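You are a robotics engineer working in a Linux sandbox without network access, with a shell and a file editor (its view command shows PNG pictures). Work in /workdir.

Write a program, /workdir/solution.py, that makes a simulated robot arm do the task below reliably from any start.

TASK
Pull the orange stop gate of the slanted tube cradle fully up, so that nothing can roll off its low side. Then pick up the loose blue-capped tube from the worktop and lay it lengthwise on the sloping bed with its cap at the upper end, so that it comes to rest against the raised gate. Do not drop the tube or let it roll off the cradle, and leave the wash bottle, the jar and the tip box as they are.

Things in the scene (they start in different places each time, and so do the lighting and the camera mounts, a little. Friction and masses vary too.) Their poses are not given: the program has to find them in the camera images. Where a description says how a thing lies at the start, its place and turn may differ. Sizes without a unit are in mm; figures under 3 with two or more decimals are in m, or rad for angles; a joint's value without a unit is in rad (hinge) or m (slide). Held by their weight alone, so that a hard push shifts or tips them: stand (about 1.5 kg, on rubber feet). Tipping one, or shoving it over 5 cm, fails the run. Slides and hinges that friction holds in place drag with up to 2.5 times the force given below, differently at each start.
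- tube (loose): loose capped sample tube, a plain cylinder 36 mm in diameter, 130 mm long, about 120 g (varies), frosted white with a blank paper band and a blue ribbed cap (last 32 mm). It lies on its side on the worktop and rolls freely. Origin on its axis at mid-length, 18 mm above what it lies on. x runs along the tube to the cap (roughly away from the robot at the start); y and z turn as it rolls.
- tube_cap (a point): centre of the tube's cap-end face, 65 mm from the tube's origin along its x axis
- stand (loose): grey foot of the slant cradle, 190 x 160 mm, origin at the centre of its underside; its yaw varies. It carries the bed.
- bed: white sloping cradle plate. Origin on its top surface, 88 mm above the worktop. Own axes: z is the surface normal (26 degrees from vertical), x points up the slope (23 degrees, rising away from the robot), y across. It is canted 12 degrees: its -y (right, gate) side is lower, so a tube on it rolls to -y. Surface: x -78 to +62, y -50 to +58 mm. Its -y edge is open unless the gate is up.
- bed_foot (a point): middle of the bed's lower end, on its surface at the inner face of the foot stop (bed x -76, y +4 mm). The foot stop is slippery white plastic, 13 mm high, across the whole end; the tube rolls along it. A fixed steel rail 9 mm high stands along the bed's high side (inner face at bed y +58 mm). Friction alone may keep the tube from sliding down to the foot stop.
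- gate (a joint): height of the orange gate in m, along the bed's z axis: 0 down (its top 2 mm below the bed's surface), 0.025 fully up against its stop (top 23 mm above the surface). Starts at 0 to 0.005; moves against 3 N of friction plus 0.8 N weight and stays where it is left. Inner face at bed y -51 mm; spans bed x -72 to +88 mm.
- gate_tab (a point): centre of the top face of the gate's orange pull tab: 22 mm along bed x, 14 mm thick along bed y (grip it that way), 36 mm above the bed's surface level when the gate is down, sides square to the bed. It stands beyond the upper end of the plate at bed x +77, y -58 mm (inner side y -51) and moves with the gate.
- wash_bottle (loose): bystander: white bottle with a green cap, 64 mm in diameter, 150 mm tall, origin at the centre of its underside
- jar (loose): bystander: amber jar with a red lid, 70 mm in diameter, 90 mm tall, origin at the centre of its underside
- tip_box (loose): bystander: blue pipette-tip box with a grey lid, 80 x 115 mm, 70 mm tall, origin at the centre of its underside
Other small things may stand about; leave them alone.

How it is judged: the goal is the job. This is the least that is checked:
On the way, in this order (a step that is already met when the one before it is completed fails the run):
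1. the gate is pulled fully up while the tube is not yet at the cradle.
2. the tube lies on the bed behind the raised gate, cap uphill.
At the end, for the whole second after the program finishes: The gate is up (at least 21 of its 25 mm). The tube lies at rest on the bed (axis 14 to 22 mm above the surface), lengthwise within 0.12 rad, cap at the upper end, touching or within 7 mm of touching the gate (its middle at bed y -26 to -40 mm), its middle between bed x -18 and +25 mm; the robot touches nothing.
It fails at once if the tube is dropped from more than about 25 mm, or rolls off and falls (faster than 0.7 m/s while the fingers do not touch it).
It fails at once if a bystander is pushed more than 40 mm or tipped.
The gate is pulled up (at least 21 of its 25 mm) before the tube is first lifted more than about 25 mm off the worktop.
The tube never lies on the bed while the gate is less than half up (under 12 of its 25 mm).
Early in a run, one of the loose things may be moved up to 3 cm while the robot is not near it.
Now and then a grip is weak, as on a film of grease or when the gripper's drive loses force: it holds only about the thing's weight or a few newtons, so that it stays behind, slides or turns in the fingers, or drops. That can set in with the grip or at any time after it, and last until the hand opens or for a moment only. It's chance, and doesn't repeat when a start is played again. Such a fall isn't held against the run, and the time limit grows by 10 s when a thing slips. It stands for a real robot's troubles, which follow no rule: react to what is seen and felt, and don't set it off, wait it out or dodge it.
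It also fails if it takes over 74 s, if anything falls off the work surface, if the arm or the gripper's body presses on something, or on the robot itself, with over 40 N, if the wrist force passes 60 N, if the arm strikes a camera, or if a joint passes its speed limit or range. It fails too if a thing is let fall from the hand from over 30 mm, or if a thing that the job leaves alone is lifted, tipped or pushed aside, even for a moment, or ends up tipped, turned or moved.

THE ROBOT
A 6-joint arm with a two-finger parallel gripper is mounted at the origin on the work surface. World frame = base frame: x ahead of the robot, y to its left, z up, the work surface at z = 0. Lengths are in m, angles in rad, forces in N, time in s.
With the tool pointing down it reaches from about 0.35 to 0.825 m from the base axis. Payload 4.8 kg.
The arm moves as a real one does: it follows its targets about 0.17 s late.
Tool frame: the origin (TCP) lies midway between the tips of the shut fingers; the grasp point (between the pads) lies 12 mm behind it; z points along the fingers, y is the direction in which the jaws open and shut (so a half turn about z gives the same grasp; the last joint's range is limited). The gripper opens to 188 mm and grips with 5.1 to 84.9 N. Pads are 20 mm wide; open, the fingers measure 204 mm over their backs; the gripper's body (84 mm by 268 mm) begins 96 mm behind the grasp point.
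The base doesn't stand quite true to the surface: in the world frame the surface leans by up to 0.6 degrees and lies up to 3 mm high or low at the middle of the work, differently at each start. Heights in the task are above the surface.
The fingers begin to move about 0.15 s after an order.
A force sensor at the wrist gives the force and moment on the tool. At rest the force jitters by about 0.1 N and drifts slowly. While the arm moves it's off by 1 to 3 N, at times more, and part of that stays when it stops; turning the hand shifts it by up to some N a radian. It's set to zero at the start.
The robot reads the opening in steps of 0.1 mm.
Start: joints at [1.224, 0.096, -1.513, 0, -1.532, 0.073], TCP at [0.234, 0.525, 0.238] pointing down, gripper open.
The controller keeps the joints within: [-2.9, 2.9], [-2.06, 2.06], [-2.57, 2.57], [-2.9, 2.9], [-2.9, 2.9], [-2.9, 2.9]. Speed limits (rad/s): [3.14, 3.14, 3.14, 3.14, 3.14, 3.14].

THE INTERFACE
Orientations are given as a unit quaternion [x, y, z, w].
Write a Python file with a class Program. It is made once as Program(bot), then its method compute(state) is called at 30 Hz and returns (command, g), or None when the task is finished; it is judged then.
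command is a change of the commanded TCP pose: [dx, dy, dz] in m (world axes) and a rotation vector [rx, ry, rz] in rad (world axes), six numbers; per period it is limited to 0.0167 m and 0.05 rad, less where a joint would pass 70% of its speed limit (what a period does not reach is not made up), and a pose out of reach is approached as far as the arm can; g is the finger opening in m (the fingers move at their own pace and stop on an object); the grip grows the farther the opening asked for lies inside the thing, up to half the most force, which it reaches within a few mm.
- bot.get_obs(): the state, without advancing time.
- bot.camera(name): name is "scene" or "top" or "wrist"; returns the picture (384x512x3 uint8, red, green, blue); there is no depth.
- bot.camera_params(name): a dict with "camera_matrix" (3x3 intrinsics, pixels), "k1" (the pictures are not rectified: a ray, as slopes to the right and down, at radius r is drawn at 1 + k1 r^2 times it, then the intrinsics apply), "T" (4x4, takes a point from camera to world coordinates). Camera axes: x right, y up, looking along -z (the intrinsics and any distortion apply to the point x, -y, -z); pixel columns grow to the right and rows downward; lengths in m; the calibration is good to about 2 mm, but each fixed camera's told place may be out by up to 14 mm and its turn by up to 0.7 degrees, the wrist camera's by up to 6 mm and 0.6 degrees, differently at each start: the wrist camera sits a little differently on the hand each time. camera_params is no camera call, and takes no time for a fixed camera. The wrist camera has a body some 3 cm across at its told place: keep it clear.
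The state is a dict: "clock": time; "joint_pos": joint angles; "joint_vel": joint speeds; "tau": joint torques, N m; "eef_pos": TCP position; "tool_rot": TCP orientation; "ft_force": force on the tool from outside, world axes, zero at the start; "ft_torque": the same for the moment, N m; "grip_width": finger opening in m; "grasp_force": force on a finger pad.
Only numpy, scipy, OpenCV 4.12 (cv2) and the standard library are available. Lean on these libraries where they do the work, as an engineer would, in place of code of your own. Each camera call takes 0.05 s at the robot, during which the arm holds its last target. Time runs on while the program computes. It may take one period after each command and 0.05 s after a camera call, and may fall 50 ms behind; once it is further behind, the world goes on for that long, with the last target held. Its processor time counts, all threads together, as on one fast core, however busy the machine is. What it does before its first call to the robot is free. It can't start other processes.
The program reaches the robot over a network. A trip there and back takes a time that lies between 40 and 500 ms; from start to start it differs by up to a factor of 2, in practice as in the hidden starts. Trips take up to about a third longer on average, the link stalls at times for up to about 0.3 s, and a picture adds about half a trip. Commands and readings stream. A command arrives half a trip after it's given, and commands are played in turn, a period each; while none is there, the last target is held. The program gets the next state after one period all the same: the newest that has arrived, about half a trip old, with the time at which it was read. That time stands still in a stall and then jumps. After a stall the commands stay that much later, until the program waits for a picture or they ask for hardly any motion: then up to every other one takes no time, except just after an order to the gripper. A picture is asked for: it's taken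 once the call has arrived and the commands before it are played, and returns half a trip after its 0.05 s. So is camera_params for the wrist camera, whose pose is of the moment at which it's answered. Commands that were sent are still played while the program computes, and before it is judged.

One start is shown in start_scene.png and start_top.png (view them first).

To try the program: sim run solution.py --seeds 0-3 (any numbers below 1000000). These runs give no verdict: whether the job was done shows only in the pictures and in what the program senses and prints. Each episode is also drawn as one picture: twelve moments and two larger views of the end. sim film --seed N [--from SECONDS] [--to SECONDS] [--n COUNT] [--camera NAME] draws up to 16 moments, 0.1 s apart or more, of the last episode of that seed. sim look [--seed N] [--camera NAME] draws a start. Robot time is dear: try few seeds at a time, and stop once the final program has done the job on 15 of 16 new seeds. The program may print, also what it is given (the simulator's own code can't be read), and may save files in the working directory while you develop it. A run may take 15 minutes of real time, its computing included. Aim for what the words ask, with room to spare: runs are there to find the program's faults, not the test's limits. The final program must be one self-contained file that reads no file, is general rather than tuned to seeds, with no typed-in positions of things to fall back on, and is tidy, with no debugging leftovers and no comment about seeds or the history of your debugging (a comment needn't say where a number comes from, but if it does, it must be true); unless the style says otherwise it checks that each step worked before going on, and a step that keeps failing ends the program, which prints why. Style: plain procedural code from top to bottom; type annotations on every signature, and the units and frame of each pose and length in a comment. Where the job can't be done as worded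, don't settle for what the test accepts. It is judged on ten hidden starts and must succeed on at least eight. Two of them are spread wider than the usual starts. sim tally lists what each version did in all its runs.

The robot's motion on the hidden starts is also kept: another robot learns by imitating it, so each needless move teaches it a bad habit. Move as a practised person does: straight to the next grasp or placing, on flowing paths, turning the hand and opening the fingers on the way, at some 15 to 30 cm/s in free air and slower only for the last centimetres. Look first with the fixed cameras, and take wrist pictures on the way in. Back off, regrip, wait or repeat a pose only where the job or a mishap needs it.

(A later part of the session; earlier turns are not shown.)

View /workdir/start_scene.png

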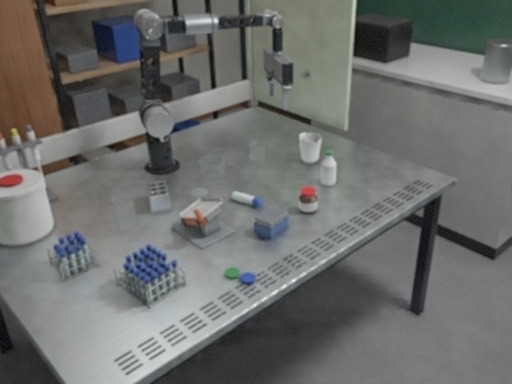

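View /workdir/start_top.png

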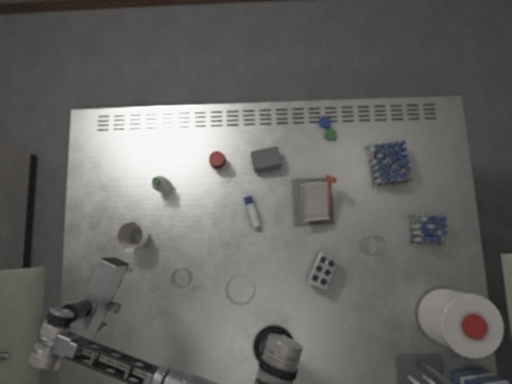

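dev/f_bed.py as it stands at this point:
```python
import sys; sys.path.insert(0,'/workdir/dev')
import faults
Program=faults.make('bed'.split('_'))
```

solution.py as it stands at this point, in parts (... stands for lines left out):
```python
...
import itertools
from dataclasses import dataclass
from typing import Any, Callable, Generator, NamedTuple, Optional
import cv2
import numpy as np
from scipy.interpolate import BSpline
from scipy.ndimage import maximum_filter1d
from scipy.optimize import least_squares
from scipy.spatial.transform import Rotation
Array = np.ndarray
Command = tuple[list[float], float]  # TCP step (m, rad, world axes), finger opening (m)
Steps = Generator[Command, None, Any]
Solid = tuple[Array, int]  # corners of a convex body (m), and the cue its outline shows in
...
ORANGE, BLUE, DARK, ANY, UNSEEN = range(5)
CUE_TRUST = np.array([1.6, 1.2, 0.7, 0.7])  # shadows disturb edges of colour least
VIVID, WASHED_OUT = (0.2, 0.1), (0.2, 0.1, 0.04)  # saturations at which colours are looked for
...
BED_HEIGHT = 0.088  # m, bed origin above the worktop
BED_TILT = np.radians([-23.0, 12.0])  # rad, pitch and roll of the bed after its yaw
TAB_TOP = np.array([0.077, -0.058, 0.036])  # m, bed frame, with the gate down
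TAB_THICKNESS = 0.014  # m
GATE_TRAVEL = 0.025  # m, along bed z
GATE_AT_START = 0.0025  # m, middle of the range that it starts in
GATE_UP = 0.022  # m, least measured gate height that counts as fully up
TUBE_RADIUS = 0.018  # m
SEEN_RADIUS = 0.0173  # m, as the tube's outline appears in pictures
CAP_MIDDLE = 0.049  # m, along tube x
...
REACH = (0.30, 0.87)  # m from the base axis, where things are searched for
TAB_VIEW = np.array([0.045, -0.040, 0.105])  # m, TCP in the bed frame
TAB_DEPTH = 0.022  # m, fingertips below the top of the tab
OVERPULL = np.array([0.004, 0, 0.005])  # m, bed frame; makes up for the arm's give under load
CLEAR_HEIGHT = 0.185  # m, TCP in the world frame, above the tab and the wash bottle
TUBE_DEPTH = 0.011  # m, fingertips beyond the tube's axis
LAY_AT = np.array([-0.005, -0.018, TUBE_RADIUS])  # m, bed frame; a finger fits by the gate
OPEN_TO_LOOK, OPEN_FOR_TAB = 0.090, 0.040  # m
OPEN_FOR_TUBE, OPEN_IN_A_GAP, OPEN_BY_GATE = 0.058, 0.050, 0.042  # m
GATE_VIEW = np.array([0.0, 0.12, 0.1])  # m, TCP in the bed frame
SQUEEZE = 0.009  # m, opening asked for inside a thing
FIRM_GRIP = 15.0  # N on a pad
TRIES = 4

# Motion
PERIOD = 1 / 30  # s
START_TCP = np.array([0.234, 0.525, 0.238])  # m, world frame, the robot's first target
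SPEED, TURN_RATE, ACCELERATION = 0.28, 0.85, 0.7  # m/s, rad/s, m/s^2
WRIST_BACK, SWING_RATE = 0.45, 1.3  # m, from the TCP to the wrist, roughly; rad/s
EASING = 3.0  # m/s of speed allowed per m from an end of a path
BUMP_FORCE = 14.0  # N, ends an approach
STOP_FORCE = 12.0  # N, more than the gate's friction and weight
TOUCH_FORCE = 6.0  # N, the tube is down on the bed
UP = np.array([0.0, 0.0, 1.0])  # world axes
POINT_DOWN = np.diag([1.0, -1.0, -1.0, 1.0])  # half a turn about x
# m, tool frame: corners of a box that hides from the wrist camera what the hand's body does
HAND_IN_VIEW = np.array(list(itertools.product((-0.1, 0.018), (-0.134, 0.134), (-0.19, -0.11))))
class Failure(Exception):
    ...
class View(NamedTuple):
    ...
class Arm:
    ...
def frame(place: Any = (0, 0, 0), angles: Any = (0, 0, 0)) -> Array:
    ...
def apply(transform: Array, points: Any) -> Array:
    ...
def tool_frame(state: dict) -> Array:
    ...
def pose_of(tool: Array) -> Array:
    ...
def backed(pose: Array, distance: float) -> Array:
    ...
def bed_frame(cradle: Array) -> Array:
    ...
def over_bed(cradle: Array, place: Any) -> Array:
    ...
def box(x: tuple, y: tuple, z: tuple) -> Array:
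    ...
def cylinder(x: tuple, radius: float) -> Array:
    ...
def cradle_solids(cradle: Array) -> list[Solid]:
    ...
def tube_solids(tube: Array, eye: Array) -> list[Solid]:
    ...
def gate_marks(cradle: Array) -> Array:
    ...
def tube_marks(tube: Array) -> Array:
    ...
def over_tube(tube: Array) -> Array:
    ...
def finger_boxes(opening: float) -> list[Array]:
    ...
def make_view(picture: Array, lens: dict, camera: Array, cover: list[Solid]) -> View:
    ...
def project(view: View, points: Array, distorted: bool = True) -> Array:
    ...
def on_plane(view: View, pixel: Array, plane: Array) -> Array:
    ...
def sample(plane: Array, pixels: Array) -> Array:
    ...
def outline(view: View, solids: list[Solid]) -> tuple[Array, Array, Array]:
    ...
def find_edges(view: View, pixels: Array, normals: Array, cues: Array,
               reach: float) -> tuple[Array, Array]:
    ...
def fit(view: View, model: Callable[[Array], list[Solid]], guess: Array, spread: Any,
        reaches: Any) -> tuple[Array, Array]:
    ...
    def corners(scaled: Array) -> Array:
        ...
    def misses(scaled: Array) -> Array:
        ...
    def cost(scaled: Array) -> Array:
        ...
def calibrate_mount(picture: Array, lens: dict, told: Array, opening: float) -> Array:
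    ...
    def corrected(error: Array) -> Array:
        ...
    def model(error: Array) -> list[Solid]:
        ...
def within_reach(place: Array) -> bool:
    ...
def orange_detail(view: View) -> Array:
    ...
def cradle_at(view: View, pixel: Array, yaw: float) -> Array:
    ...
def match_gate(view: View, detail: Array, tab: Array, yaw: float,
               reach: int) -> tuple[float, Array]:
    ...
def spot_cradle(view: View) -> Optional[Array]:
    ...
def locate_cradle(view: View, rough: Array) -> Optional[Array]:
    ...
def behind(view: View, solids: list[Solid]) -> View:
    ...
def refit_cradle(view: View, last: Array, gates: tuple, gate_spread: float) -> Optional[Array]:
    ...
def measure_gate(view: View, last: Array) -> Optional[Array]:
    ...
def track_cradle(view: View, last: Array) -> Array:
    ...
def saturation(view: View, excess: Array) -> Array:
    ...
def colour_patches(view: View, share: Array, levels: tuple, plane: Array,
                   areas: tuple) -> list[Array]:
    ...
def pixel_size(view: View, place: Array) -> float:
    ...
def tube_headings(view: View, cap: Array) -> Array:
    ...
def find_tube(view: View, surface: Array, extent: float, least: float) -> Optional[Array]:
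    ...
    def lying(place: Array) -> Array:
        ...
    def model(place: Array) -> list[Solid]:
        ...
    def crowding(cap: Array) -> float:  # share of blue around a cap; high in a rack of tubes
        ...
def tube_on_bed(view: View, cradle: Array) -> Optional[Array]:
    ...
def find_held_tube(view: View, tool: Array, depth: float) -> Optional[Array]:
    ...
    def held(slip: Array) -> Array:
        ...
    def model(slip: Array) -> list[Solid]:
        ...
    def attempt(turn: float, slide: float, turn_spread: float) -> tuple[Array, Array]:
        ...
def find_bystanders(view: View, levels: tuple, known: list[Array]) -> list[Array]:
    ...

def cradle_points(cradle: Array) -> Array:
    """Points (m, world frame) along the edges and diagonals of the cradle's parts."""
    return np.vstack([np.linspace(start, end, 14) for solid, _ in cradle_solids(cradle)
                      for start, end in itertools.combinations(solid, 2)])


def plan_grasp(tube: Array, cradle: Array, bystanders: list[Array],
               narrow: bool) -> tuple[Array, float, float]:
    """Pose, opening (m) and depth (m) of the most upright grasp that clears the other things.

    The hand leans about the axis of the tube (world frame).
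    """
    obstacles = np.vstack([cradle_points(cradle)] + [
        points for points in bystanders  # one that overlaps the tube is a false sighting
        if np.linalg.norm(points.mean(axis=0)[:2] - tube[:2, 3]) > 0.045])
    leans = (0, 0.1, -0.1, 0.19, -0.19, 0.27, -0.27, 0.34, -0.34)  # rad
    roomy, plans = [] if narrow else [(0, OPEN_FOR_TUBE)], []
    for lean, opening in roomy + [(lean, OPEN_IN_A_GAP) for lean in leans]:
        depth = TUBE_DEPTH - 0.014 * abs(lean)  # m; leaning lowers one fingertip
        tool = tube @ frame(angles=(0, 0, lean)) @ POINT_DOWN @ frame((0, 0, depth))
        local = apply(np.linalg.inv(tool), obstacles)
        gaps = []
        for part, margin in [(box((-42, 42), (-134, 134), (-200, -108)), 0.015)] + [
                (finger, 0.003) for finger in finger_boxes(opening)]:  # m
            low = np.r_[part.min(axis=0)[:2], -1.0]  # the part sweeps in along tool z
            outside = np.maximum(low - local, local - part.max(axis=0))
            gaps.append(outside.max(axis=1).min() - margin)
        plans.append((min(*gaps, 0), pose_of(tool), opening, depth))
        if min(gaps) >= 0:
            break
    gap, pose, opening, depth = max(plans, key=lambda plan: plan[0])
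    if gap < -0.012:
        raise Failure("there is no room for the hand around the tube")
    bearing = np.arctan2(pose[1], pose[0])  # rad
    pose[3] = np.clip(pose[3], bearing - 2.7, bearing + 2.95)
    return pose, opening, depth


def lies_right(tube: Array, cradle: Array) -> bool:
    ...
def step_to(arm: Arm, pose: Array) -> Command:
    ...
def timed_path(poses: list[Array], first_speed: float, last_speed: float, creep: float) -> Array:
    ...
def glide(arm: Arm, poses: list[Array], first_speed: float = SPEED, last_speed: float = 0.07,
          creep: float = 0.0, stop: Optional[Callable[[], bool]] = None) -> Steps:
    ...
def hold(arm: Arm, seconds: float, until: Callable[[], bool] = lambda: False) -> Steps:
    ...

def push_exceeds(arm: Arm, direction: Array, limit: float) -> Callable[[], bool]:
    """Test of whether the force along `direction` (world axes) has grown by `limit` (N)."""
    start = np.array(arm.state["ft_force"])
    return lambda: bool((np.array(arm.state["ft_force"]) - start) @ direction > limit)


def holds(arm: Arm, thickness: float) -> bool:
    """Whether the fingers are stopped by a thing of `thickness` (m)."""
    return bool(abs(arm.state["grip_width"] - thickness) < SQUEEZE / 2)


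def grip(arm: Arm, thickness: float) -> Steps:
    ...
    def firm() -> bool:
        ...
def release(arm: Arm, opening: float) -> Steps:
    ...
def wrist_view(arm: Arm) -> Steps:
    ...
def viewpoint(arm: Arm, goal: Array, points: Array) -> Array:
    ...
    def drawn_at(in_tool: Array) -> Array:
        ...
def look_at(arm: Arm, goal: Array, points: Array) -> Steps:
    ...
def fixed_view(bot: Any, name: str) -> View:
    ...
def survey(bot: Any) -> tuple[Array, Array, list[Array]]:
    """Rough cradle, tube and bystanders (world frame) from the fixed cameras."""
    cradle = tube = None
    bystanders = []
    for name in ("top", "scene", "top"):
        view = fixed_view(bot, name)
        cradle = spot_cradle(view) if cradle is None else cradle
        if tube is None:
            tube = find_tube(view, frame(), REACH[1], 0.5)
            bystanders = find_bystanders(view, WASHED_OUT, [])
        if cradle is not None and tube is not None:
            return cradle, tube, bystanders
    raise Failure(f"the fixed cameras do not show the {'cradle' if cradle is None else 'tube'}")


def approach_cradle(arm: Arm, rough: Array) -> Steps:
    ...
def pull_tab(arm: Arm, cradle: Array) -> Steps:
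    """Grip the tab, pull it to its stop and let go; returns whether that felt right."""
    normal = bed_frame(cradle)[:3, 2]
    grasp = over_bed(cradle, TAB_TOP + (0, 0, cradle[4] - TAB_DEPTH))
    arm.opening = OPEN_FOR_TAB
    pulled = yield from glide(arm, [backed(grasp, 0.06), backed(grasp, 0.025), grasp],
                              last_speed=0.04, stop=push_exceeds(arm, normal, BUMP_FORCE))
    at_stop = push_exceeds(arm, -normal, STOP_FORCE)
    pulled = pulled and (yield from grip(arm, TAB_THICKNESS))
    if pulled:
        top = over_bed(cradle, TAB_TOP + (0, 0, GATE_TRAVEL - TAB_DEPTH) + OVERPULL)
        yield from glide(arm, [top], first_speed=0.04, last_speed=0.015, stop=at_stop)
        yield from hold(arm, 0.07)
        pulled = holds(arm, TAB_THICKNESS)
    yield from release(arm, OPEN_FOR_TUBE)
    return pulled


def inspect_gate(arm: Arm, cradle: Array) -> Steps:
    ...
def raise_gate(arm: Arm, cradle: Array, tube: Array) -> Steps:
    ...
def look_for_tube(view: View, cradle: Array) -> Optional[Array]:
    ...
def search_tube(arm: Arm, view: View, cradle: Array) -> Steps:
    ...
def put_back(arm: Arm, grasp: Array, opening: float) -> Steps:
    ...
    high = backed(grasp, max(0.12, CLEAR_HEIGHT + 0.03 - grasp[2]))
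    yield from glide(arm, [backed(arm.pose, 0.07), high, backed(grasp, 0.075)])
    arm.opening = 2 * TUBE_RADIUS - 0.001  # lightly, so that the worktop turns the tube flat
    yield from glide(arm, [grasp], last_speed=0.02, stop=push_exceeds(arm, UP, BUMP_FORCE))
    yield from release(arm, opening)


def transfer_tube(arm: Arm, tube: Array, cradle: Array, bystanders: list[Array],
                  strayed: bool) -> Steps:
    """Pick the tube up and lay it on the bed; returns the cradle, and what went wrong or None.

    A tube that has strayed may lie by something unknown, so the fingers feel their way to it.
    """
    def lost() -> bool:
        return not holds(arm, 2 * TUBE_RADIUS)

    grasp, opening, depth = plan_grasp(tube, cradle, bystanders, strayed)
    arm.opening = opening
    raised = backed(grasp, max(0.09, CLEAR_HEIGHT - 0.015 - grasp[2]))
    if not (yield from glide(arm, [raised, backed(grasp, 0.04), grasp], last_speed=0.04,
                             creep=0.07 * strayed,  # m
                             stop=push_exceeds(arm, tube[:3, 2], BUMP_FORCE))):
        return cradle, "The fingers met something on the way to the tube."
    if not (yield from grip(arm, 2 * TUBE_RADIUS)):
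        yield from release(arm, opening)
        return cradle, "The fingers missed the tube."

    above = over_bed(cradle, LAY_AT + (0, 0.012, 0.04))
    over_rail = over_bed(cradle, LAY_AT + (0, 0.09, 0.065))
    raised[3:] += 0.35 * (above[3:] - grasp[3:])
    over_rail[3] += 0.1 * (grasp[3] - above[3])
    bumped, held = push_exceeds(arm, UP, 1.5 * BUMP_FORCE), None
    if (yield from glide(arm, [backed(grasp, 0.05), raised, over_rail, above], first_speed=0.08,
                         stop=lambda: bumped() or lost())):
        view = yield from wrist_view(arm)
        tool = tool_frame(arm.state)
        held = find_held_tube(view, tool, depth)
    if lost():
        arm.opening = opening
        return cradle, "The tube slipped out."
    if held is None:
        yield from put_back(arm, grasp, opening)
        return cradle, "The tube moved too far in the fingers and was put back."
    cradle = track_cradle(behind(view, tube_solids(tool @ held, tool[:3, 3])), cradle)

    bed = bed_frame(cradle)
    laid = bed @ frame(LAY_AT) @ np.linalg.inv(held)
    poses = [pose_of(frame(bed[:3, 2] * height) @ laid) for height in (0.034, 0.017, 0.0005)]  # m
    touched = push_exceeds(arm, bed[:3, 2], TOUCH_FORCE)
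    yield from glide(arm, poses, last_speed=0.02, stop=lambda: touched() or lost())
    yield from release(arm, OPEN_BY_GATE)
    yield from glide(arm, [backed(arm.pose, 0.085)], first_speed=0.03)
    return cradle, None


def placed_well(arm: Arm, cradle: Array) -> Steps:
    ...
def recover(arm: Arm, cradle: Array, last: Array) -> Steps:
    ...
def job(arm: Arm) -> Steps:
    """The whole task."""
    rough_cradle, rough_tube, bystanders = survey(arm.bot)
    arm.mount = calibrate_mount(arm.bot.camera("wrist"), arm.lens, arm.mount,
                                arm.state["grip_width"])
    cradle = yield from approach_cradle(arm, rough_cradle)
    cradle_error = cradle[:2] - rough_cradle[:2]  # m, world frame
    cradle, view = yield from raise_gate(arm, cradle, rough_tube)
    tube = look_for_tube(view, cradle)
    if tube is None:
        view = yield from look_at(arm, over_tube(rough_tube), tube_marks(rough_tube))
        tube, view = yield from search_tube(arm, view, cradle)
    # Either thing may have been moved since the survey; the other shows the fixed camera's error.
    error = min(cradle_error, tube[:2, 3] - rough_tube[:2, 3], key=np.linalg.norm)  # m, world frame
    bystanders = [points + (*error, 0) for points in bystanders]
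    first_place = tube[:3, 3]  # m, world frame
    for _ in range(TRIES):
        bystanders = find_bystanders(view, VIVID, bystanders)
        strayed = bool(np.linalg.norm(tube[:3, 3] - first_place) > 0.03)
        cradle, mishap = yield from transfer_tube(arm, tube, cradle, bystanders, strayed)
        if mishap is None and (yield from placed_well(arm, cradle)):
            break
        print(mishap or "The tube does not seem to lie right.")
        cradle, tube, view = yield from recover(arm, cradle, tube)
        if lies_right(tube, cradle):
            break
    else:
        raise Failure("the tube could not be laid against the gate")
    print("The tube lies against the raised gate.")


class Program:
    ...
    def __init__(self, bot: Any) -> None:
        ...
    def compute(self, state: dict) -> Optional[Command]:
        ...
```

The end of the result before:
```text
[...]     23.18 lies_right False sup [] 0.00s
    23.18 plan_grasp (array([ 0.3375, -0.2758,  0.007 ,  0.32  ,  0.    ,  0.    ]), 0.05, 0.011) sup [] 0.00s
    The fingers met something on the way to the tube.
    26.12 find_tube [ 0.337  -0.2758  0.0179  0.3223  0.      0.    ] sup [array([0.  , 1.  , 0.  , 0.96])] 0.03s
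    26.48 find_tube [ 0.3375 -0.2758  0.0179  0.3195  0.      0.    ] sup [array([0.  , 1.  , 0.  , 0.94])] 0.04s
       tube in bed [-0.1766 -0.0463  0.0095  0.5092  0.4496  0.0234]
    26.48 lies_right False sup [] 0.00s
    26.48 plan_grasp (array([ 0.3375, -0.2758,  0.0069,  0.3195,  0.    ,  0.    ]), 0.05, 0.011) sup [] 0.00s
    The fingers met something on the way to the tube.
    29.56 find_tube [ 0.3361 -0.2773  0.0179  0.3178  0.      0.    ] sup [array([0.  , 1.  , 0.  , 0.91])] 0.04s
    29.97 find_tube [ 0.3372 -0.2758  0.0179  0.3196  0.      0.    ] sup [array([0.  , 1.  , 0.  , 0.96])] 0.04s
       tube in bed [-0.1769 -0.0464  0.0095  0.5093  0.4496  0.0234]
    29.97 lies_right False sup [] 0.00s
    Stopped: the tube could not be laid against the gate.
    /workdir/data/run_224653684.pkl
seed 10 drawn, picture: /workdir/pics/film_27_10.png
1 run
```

```bash
cd /workdir && export OMP_NUM_THREADS=1; python3 - <<'E'
import sys,pickle; sys.path.insert(0,'.')
from solution import *
np.set_printoptions(precision=2,suppress=True,linewidth=200,floatmode='fixed')
R=pickle.load(open('data/run_224653684.pkl','rb'))
for s,p,w in R['log']:
    if 20.4<s['clock']<21.9 or 24.3<s['clock']<25.0:
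        T=tool_frame(s); print(round(s['clock'],2),p[2]*1000//1,s['eef_pos']*1000//1,T[:3,:3].T@s['ft_force'],T[:3,:3].T@s['ft_torque'])
E
```

```text
20.43 150.0 [ 416.00 -224.00  173.00] [-0.47  0.40  0.79] [-0.02 -0.04  0.01]
20.46 146.0 [ 410.00 -229.00  171.00] [-0.52  1.85  0.59] [-0.03 -0.03 -0.01]
20.48 142.0 [ 405.00 -233.00  169.00] [0.89 0.42 0.77] [-0.02 -0.05 -0.01]
20.52 138.0 [ 398.00 -238.00  167.00] [0.91 0.50 1.07] [-0.01 -0.03 -0.00]
20.55 133.0 [ 391.00 -243.00  164.00] [-1.21  1.41 -0.20] [-0.02 -0.05  0.01]
20.58 129.0 [ 384.00 -248.00  161.00] [-1.36  1.06  0.04] [-0.02 -0.04 -0.00]
20.62 125.0 [ 378.00 -252.00  157.00] [0.17 1.42 0.80] [-0.04 -0.08 -0.00]
20.66 120.0 [ 370.00 -258.00  153.00] [0.99 1.44 2.16] [-0.04 -0.06 -0.00]
20.69 116.0 [ 364.00 -261.00  149.00] [0.04 1.45 1.93] [-0.01 -0.06 -0.02]
20.73 111.0 [ 357.00 -265.00  145.00] [0.45 1.61 2.55] [-0.03 -0.07 -0.00]
20.76 107.0 [ 352.00 -269.00  140.00] [-1.23  2.38  4.18] [-0.09 -0.20 -0.00]
20.79 103.0 [ 349.00 -272.00  136.00] [-1.43  2.31  2.30] [-0.16 -0.19 -0.02]
20.82 99.0 [ 347.00 -273.00  133.00] [-0.67  0.90  2.08] [-0.02 -0.09  0.01]
20.85 95.0 [ 344.00 -275.00  129.00] [-0.09  0.85  2.76] [ 0.01 -0.03 -0.01]
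20.89 92.0 [ 342.00 -277.00  124.00] [-2.57  1.20  2.14] [-0.05 -0.18  0.01]
20.93 89.0 [ 341.00 -278.00  120.00] [-0.93 -0.54  1.82] [ 0.02 -0.06 -0.00]
20.96 87.0 [ 340.00 -279.00  116.00] [-0.38  0.69  1.04] [-0.06 -0.09  0.00]
20.99 85.0 [ 339.00 -279.00  112.00] [-0.45  0.63  0.47] [-0.02 -0.05  0.00]
21.02 82.0 [ 339.00 -279.00  108.00] [-0.38 -0.19  1.32] [ 0.01 -0.06 -0.00]
21.06 81.0 [ 338.00 -279.00  104.00] [-0.14 -0.58  1.31] [ 0.00 -0.05  0.01]
21.09 79.0 [ 338.00 -279.00  100.00] [-0.12 -0.74  0.95] [-0.01 -0.02 -0.00]
21.12 77.0 [ 338.00 -279.00   97.00] [-0.54 -0.85  1.71] [-0.01 -0.05  0.00]
21.15 76.0 [ 338.00 -279.00   94.00] [ 0.05 -0.54  2.12] [-0.00 -0.03 -0.00]
21.19 74.0 [ 338.00 -279.00   91.00] [-0.35  0.35  1.90] [-0.00 -0.03  0.01]
21.22 73.0 [ 338.00 -279.00   89.00] [-0.86  0.54  1.83] [ 0.01 -0.02  0.00]
21.26 72.0 [ 338.00 -279.00   86.00] [-0.29 -0.01  1.83] [-0.00 -0.02 -0.01]
21.27 70.0 [ 338.00 -279.00   84.00] [-0.94 -0.01  1.59] [ 0.02 -0.03 -0.00]
21.32 69.0 [ 338.00 -279.00   82.00] [-0.19  0.12  1.17] [ 0.01 -0.03 -0.01]
21.36 68.0 [ 337.00 -279.00   80.00] [-0.30 -0.10  1.41] [-0.00 -0.03 -0.01]
21.38 66.0 [ 338.00 -279.00   78.00] [-0.67  0.11  1.58] [-0.00 -0.04  0.01]
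21.43 65.0 [ 338.00 -279.00   77.00] [-1.67 -2.38 -9.21] [ 0.95 -0.39 -0.04]
21.46 65.0 [ 338.00 -279.00   77.00] [ -2.41  -3.27 -18.33] [ 1.35 -0.73 -0.09]
21.49 65.0 [ 338.00 -279.00   77.00] [ -3.47  -4.13 -25.15] [ 1.88 -0.89 -0.09]
21.52 66.0 [ 338.00 -279.00   77.00] [ -4.34  -5.82 -32.21] [ 2.44 -1.18 -0.14]
21.55 67.0 [ 338.00 -279.00   77.00] [ -5.01  -6.93 -36.95] [ 2.91 -1.29 -0.13]
21.59 69.0 [ 338.00 -279.00   77.00] [ -5.76  -8.08 -37.34] [ 3.16 -1.47 -0.15]
21.62 72.0 [ 338.00 -279.00   77.00] [ -6.37  -8.43 -34.82] [ 3.10 -1.55 -0.16]
21.66 76.0 [ 338.00 -279.00   77.00] [ -6.71  -8.77 -36.98] [ 3.22 -1.58 -0.15]
21.68 80.0 [ 338.00 -279.00   77.00] [ -6.20  -9.05 -39.01] [ 3.40 -1.57 -0.17]
21.72 85.0 [ 338.00 -279.00   77.00] [ -6.10  -8.57 -37.75] [ 3.23 -1.56 -0.16]
21.76 91.0 [ 338.00 -279.00   77.00] [ -6.15  -8.60 -38.32] [ 3.31 -1.51 -0.15]
21.79 97.0 [ 338.00 -279.00   77.00] [ -6.18  -8.44 -37.74] [ 3.27 -1.54 -0.17]
21.82 105.0 [ 338.00 -279.00   77.00] [ -5.35  -6.58 -31.23] [ 2.63 -1.27 -0.14]
21.85 113.0 [ 338.00 -279.00   77.00] [ -3.56  -4.05 -25.65] [ 1.72 -0.87 -0.10]
21.88 121.0 [ 338.00 -279.00   77.00] [ -0.85   0.49 -13.61] [ 0.72 -0.33 -0.07]
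24.32 82.0 [ 339.00 -274.00  106.00] [0.84 0.98 1.43] [0.01 0.00 0.00]
24.36 80.0 [ 339.00 -274.00  101.00] [0.22 0.62 1.53] [-0.01 -0.03  0.01]
24.38 79.0 [ 339.00 -274.00   99.00] [-0.55  0.42  1.57] [-0.01 -0.05  0.01]
24.43 77.0 [ 339.00 -274.00   95.00] [-0.43  0.02  1.43] [-0.01 -0.02 -0.00]
24.46 76.0 [ 339.00 -274.00   92.00] [-0.31  0.12  1.39] [-0.02 -0.04 -0.00]
24.49 74.0 [ 339.00 -274.00   89.00] [-0.55  0.40  1.29] [ 0.01 -0.02 -0.00]
24.52 73.0 [ 339.00 -274.00   87.00] [-0.38  0.65  1.51] [-0.00 -0.04  0.01]
24.56 72.0 [ 339.00 -274.00   84.00] [ 0.17 -0.13  1.61] [ 0.00 -0.01 -0.01]
24.58 70.0 [ 339.00 -274.00   83.00] [-0.07 -0.27  1.82] [ 0.01 -0.01  0.00]
24.62 69.0 [ 339.00 -275.00   81.00] [ 0.23 -0.30  1.07] [-0.02 -0.04  0.01]
24.66 68.0 [ 339.00 -275.00   79.00] [0.38 0.37 1.51] [-0.03 -0.03 -0.01]
24.68 66.0 [ 339.00 -275.00   78.00] [-0.28  0.42  0.02] [0.09 0.03 0.01]
24.72 65.0 [ 339.00 -275.00   78.00] [ -0.27  -1.98 -10.19] [ 0.89 -0.14  0.01]
24.76 65.0 [ 339.00 -275.00   77.00] [ -1.17  -3.64 -21.14] [ 1.54 -0.41 -0.01]
24.78 65.0 [ 339.00 -275.00   77.00] [ -2.10  -4.75 -25.90] [ 1.96 -0.52  0.00]
24.82 66.0 [ 339.00 -276.00   77.00] [ -2.35  -7.14 -34.32] [ 2.82 -0.68 -0.10]
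24.86 67.0 [ 339.00 -276.00   77.00] [ -3.07  -8.47 -38.43] [ 3.30 -0.84 -0.07]
24.89 69.0 [ 339.00 -276.00   77.00] [ -3.69  -9.23 -36.43] [ 3.36 -0.94 -0.09]
24.93 72.0 [ 339.00 -276.00   77.00] [ -3.90  -9.88 -35.48] [ 3.30 -0.97 -0.09]
24.96 76.0 [ 339.00 -276.00   77.00] [ -4.13 -10.20 -40.90] [ 3.77 -1.13 -0.11]
24.99 80.0 [ 339.00 -276.00   77.00] [ -4.29 -10.07 -40.41] [ 3.68 -1.08 -0.10]
```

```bash
cd /workdir && export OMP_NUM_THREADS=1; python3 - <<'E'
s=open('solution.py').read()
def rep(a,b):
    global s
    assert s.count(a)==1,(s.count(a),a)
    s=s.replace(a,b)
rep('''def plan_grasp(tube: Array, cradle: Array, bystanders: list[Array],''','''def plan_grasp(tube: Array, cradle: Array, obstacles: list[Array],''')
rep('''    obstacles = np.vstack([cradle_points(cradle)] + [
        points for points in bystanders  # one that overlaps the tube is a false sighting
        if np.linalg.norm(points.mean(axis=0)[:2] - tube[:2, 3]) > 0.045])
''','''    points = np.vstack([cradle_points(cradle), *obstacles])  # m, world frame
''')
rep('''        local = apply(np.linalg.inv(tool), obstacles)''','''        local = apply(np.linalg.inv(tool), points)''')
rep('''            return cradle, tube, bystanders
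''','''            return cradle, tube, [
                points for points in bystanders  # one that overlaps the tube is a false sighting
                if np.linalg.norm(points.mean(axis=0)[:2] - tube[:2, 3]) > 0.045]
''')
rep('''def holds(arm: Arm''','''def struck_fingertip(before: dict, now: dict) -> Array:
    """Corners (m, world frame) of the fingertip that came down on a thing between two states."""
    tool = tool_frame(now)
    force, moment = (np.subtract(now[key], before[key]) @ tool[:3, :3]  # tool axes
                     for key in ("ft_force", "ft_torque"))
    side = np.sign((moment[0] + SENSOR_BACK * force[1]) * force[2])  # along tool y
    half = now["grip_width"] * 500  # mm
    return apply(tool, box((-10, 10), (side * half, side * (half + 9)), (0,)))


def holds(arm: Arm''')
rep('''BUMP_FORCE = 14.0''','''SENSOR_BACK = 0.255  # m, from the TCP to the point that the wrist's moments are taken about
BUMP_FORCE = 14.0''')
rep('''def transfer_tube(arm: Arm, tube: Array, cradle: Array, bystanders: list[Array],''','''def transfer_tube(arm: Arm, tube: Array, cradle: Array, obstacles: list[Array],''')
rep('''    A tube that has strayed may lie by something unknown, so the fingers feel their way to it.
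''','''    A tube that has strayed may lie by something unknown, so the fingers feel their way to it.
    What they meet is added to the obstacles (m, world frame).
''')
rep('''plan_grasp(tube, cradle, bystanders, strayed)
    arm.opening = opening
''','''plan_grasp(tube, cradle, obstacles, strayed)
    arm.opening, before = opening, arm.state
''')
rep('''        return cradle, "The fingers met''','''        obstacles.append(struck_fingertip(before, arm.state))
        return cradle, "The fingers met''')
rep('''    bystanders = [points + (*error, 0) for points in bystanders]''','''    obstacles = [points + (*error, 0) for points in bystanders]''')
rep('''        bystanders = find_bystanders(view, VIVID, bystanders)''','''        obstacles = find_bystanders(view, VIVID, obstacles)''')
rep('''transfer_tube(arm, tube, cradle, bystanders, strayed)''','''transfer_tube(arm, tube, cradle, obstacles, strayed)''')
rep('''last_speed=0.04,
                             creep=0.07 * strayed,  # m
''','''last_speed=0.035,
                             creep=0.08 * strayed,  # m
''')
open('solution.py','w').write(s)
E
awk 'length>100{print FILENAME": "FNR}' solution.py; sim run dev/f_bed.py --seeds 10 | cut -c1-150 | tail -32
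```

```text
     9.82 plan_grasp (array([ 0.4181,  0.2341,  0.0068, -0.1335,  0.    ,  0.    ]), 0.058, 0.011) sup [] 0.00s
    >>> injected bed at 15.93
    16.57 find_held_tube None sup [array([0.  , 0.  , 0.  , 0.17]), array([0.  , 0.  , 0.  , 0.16]), array([0.  , 0.  , 0.  , 0.27])] 0.22s
    The tube slipped out.
    18.77 measure_gate [ 0.5064 -0.2663  0.0873 -0.2286  0.0246] sup [array([0.99, 0.  , 0.75, 0.89])] 0.04s
    18.77 find_tube [ 0.3378 -0.2773  0.0175  0.3362  0.      0.    ] sup [array([0.  , 1.  , 0.  , 0.86])] 0.04s
    19.19 find_tube [ 0.3381 -0.277   0.0175  0.335   0.      0.    ] sup [array([0.  , 0.94, 0.  , 0.78])] 0.05s
       tube in bed [-0.176  -0.0477  0.0089  0.528   0.4491  0.0315]
    19.19 lies_right False sup [] 0.00s
    19.19 plan_grasp (array([ 0.3381, -0.277 ,  0.0065,  0.335 ,  0.    ,  0.    ]), 0.05, 0.011) sup [] 0.00s
    The fingers met something on the way to the tube.
    22.82 find_tube [ 0.337  -0.2756  0.0179  0.335   0.      0.    ] sup [array([0.  , 1.  , 0.  , 0.97])] 0.04s
    23.18 find_tube [ 0.3375 -0.2756  0.018   0.335   0.      0.    ] sup [array([0.  , 1.  , 0.  , 0.94])] 0.04s
       tube in bed [-0.1767 -0.0463  0.0094  0.528   0.4491  0.0315]
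    23.18 lies_right False sup [] 0.00s
    23.18 plan_grasp (array([ 0.338 , -0.2771,  0.0098,  0.335 ,  0.    , -0.19  ]), 0.05, 0.00834) sup [] 0.01s
    The fingers met something on the way to the tube.
    26.46 find_tube [ 0.3394 -0.2807  0.0183  0.3345  0.      0.    ] sup [array([0.  , 1.  , 0.  , 0.96])] 0.03s
    26.83 find_tube [ 0.3393 -0.2809  0.0181  0.3337  0.      0.    ] sup [array([0.  , 1.  , 0.  , 0.98])] 0.03s
       tube in bed [-0.1739 -0.0512  0.0095  0.5265  0.4491  0.0309]
    26.83 lies_right False sup [] 0.00s
    26.83 plan_grasp (array([ 0.3386, -0.279 ,  0.0123,  0.3337,  0.    ,  0.34  ]), 0.05, 0.006239999999999999) sup [] 0.01s
    33.51 find_held_tube [-0.0019  0.     -0.0064  0.      0.0004  3.1416] sup [array([0.  , 1.  , 0.  , 0.86])] 0.02s
    33.51 track_cradle [ 0.5057 -0.2678  0.0875 -0.2333  0.025 ] sup [array([1.  , 0.  , 0.6 , 0.66])] 0.04s
    36.30 find_tube [ 0.4837 -0.2974  0.0931 -0.2346 -0.4012  0.2099] sup [array([0.  , 1.  , 0.  , 0.86])] 0.03s
    36.30 track_cradle [ 0.5061 -0.2662  0.0879 -0.2239  0.025 ] sup [array([0.93, 0.  , 0.67, 0.88])] 0.04s
       tube in bed [-0.0117 -0.0324  0.0177 -0.0096 -0.0018 -0.0037]
    36.30 lies_right True sup [] 0.00s
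    The tube lies against the raised gate.
    /workdir/data/run_224727372.pkl
seed 10 drawn, picture: /workdir/pics/film_28_10.png
1 run
```

```bash
cd /workdir && export OMP_NUM_THREADS=1; python3 - <<'E'
import sys,pickle; sys.path.insert(0,'.')
from solution import *
np.set_printoptions(precision=2,suppress=True,linewidth=200,floatmode='fixed')
for f in ('data/run_224727372.pkl','data/run_224653684.pkl'):
  R=pickle.load(open(f,'rb')); L=R['log']
  for e in R['ev']:
    if e[0]!='plan_grasp': continue
    b=L[e[4]][0]; k=[i for i in range(e[4],min(e[4]+90,len(L))) if L[i][0]['ft_force'][2]-b['ft_force'][2]>14]
    if not k: continue
    print('--',e[3][0])
    for i in [e[4]]+list(range(k[0]-5,k[0]+6)):
        s=L[i][0]; T=tool_frame(s); F=T[:3,:3].T@s['ft_force']; M=T[:3,:3].T@s['ft_torque']
        print(round(s['clock'],2),s['eef_pos']*1000//1,F,M,'y',round((M[0]+.255*F[1])/F[2]*1000),'<<' if i==k[0] else '')
E
```

```text
-- [ 0.34 -0.28  0.01  0.33  0.00  0.00]
19.23 [ 481.00 -173.00  185.00] [-0.22  0.24  1.49] [-0.04 -0.02  0.01] y 15 
21.32 [ 338.00 -278.00   82.00] [-0.19  0.15  1.11] [ 0.01 -0.02 -0.01] y 41 
21.36 [ 338.00 -278.00   80.00] [-0.21 -0.13  1.37] [ 0.00 -0.03  0.00] y -21 
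21.38 [ 338.00 -278.00   79.00] [-0.57  0.07  1.55] [-0.00 -0.03  0.01] y 10 
21.43 [ 338.00 -278.00   78.00] [-0.25 -0.46  1.84] [ 0.00 -0.02  0.01] y -62 
21.46 [ 338.00 -278.00   77.00] [-0.80 -1.76 -6.56] [ 0.76 -0.29 -0.07] y -47 
21.49 [ 338.00 -278.00   77.00] [ -1.75  -2.64 -14.01] [ 1.11 -0.52 -0.07] y -31 <<
21.52 [ 338.00 -278.00   77.00] [ -2.59  -3.36 -19.71] [ 1.50 -0.69 -0.06] y -32 
21.55 [ 338.00 -278.00   77.00] [ -3.37  -3.99 -23.93] [ 1.79 -0.89 -0.09] y -32 
21.59 [ 338.00 -278.00   77.00] [ -4.42  -5.85 -31.38] [ 2.42 -1.12 -0.13] y -30 
21.62 [ 338.00 -278.00   77.00] [ -5.07  -7.00 -35.93] [ 2.84 -1.24 -0.13] y -29 
21.66 [ 338.00 -279.00   77.00] [ -5.38  -7.43 -36.91] [ 3.00 -1.34 -0.14] y -30 
-- [ 0.34 -0.28  0.01  0.33  0.00 -0.19]
23.21 [ 299.00 -291.00  185.00] [-0.52 -0.17  1.56] [-0.01 -0.04 -0.01] y -37 
24.79 [ 334.00 -263.00   88.00] [ 0.01 -0.22  1.20] [ 0.25 -0.04  0.01] y 158 
24.83 [ 334.00 -263.00   86.00] [-0.25  0.18  1.52] [ 0.24 -0.03 -0.01] y 187 
24.87 [ 334.00 -263.00   85.00] [-0.06  0.12  1.42] [ 0.23 -0.03 -0.01] y 186 
24.9 [ 334.00 -264.00   84.00] [-0.00 -0.26 -1.31] [ 0.40  0.05 -0.00] y -259 
24.93 [ 334.00 -264.00   84.00] [-0.91 -2.53 -8.27] [ 1.10 -0.17 -0.01] y -55 
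24.97 [ 334.00 -264.00   83.00] [ -1.14  -4.59 -18.05] [ 1.89 -0.26 -0.12] y -40 <<
25.0 [ 334.00 -265.00   83.00] [ -2.84  -4.54 -22.73] [ 1.94 -0.53 -0.05] y -34 
25.03 [ 334.00 -265.00   83.00] [ -2.89  -3.76 -26.22] [ 1.97 -0.63 -0.09] y -38 
25.07 [ 335.00 -266.00   83.00] [ -3.15  -3.09 -25.70] [ 1.79 -0.63 -0.10] y -39 
25.1 [ 336.00 -267.00   83.00] [ -2.95  -2.65 -23.88] [ 1.63 -0.65 -0.07] y -40 
25.12 [ 336.00 -267.00   83.00] [ -2.99  -2.98 -23.12] [ 1.62 -0.68 -0.08] y -37 
-- [ 0.34 -0.28  0.01  0.32  0.00  0.00]
19.43 [ 481.00 -173.00  185.00] [-0.35  0.10  1.36] [-0.02 -0.01  0.00] y 5 
21.27 [ 338.00 -279.00   84.00] [-0.94 -0.01  1.59] [ 0.02 -0.03 -0.00] y 11 
21.32 [ 338.00 -279.00   82.00] [-0.19  0.12  1.17] [ 0.01 -0.03 -0.01] y 34 
21.36 [ 337.00 -279.00   80.00] [-0.30 -0.10  1.41] [-0.00 -0.03 -0.01] y -21 
21.38 [ 338.00 -279.00   78.00] [-0.67  0.11  1.58] [-0.00 -0.04  0.01] y 15 
21.43 [ 338.00 -279.00   77.00] [-1.67 -2.38 -9.21] [ 0.95 -0.39 -0.04] y -37 
21.46 [ 338.00 -279.00   77.00] [ -2.41  -3.27 -18.33] [ 1.35 -0.73 -0.09] y -28 <<
21.49 [ 338.00 -279.00   77.00] [ -3.47  -4.13 -25.15] [ 1.88 -0.89 -0.09] y -33 
21.52 [ 338.00 -279.00   77.00] [ -4.34  -5.82 -32.21] [ 2.44 -1.18 -0.14] y -30 
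21.55 [ 338.00 -279.00   77.00] [ -5.01  -6.93 -36.95] [ 2.91 -1.29 -0.13] y -31 
21.59 [ 338.00 -279.00   77.00] [ -5.76  -8.08 -37.34] [ 3.16 -1.47 -0.15] y -29 
21.62 [ 338.00 -279.00   77.00] [ -6.37  -8.43 -34.82] [ 3.10 -1.55 -0.16] y -27 
-- [ 0.34 -0.28  0.01  0.32  0.00  0.00]
23.21 [ 299.00 -291.00  185.00] [-0.45 -0.24  1.60] [-0.01 -0.03  0.01] y -46 
24.58 [ 339.00 -274.00   83.00] [-0.07 -0.27  1.82] [ 0.01 -0.01  0.00] y -35 
24.62 [ 339.00 -275.00   81.00] [ 0.23 -0.30  1.07] [-0.02 -0.04  0.01] y -94 
24.66 [ 339.00 -275.00   79.00] [0.38 0.37 1.51] [-0.03 -0.03 -0.01] y 45 
24.68 [ 339.00 -275.00   78.00] [-0.28  0.42  0.02] [0.09 0.03 0.01] y 9235 
24.72 [ 339.00 -275.00   78.00] [ -0.27  -1.98 -10.19] [ 0.89 -0.14  0.01] y -38 
24.76 [ 339.00 -275.00   77.00] [ -1.17  -3.64 -21.14] [ 1.54 -0.41 -0.01] y -29 <<
24.78 [ 339.00 -275.00   77.00] [ -2.10  -4.75 -25.90] [ 1.96 -0.52  0.00] y -29 
24.82 [ 339.00 -276.00   77.00] [ -2.35  -7.14 -34.32] [ 2.82 -0.68 -0.10] y -29 
24.86 [ 339.00 -276.00   77.00] [ -3.07  -8.47 -38.43] [ 3.30 -0.84 -0.07] y -30 
24.89 [ 339.00 -276.00   77.00] [ -3.69  -9.23 -36.43] [ 3.36 -0.94 -0.09] y -28 
24.93 [ 339.00 -276.00   77.00] [ -3.90  -9.88 -35.48] [ 3.30 -0.97 -0.09] y -22 
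-- [ 0.34 -0.28  0.01  0.32  0.00  0.00]
26.52 [ 298.00 -289.00  185.00] [-0.28  0.38  1.60] [-0.02 -0.06 -0.01] y 48 
27.93 [ 339.00 -275.00   81.00] [-0.02 -0.10  2.35] [-0.01 -0.03  0.00] y -13 
27.93 [ 339.00 -275.00   81.00] [-0.02 -0.10  2.35] [-0.01 -0.03  0.00] y -13 
27.93 [ 339.00 -275.00   81.00] [-0.02 -0.10  2.35] [-0.01 -0.03  0.00] y -13 
27.93 [ 339.00 -275.00   81.00] [-0.02 -0.10  2.35] [-0.01 -0.03  0.00] y -13 
27.93 [ 339.00 -275.00   81.00] [-0.02 -0.10  2.35] [-0.01 -0.03  0.00] y -13 
28.19 [ 339.00 -276.00   77.00] [ -1.54  -6.34 -28.17] [ 2.43 -0.39 -0.01] y -29 <<
28.23 [ 339.00 -276.00   77.00] [ -1.51  -6.75 -29.02] [ 2.52 -0.42 -0.03] y -28 
28.26 [ 339.00 -276.00   77.00] [ -1.60  -6.87 -29.84] [ 2.62 -0.47 -0.04] y -29 
28.29 [ 339.00 -276.00   77.00] [ -1.86  -7.62 -32.36] [ 2.83 -0.54 -0.04] y -27 
28.32 [ 339.00 -276.00   77.00] [ -2.27  -8.12 -36.07] [ 3.14 -0.65 -0.04] y -30 
28.37 [ 339.00 -276.00   77.00] [ -2.84  -9.17 -37.23] [ 3.38 -0.79 -0.05] y -28
```

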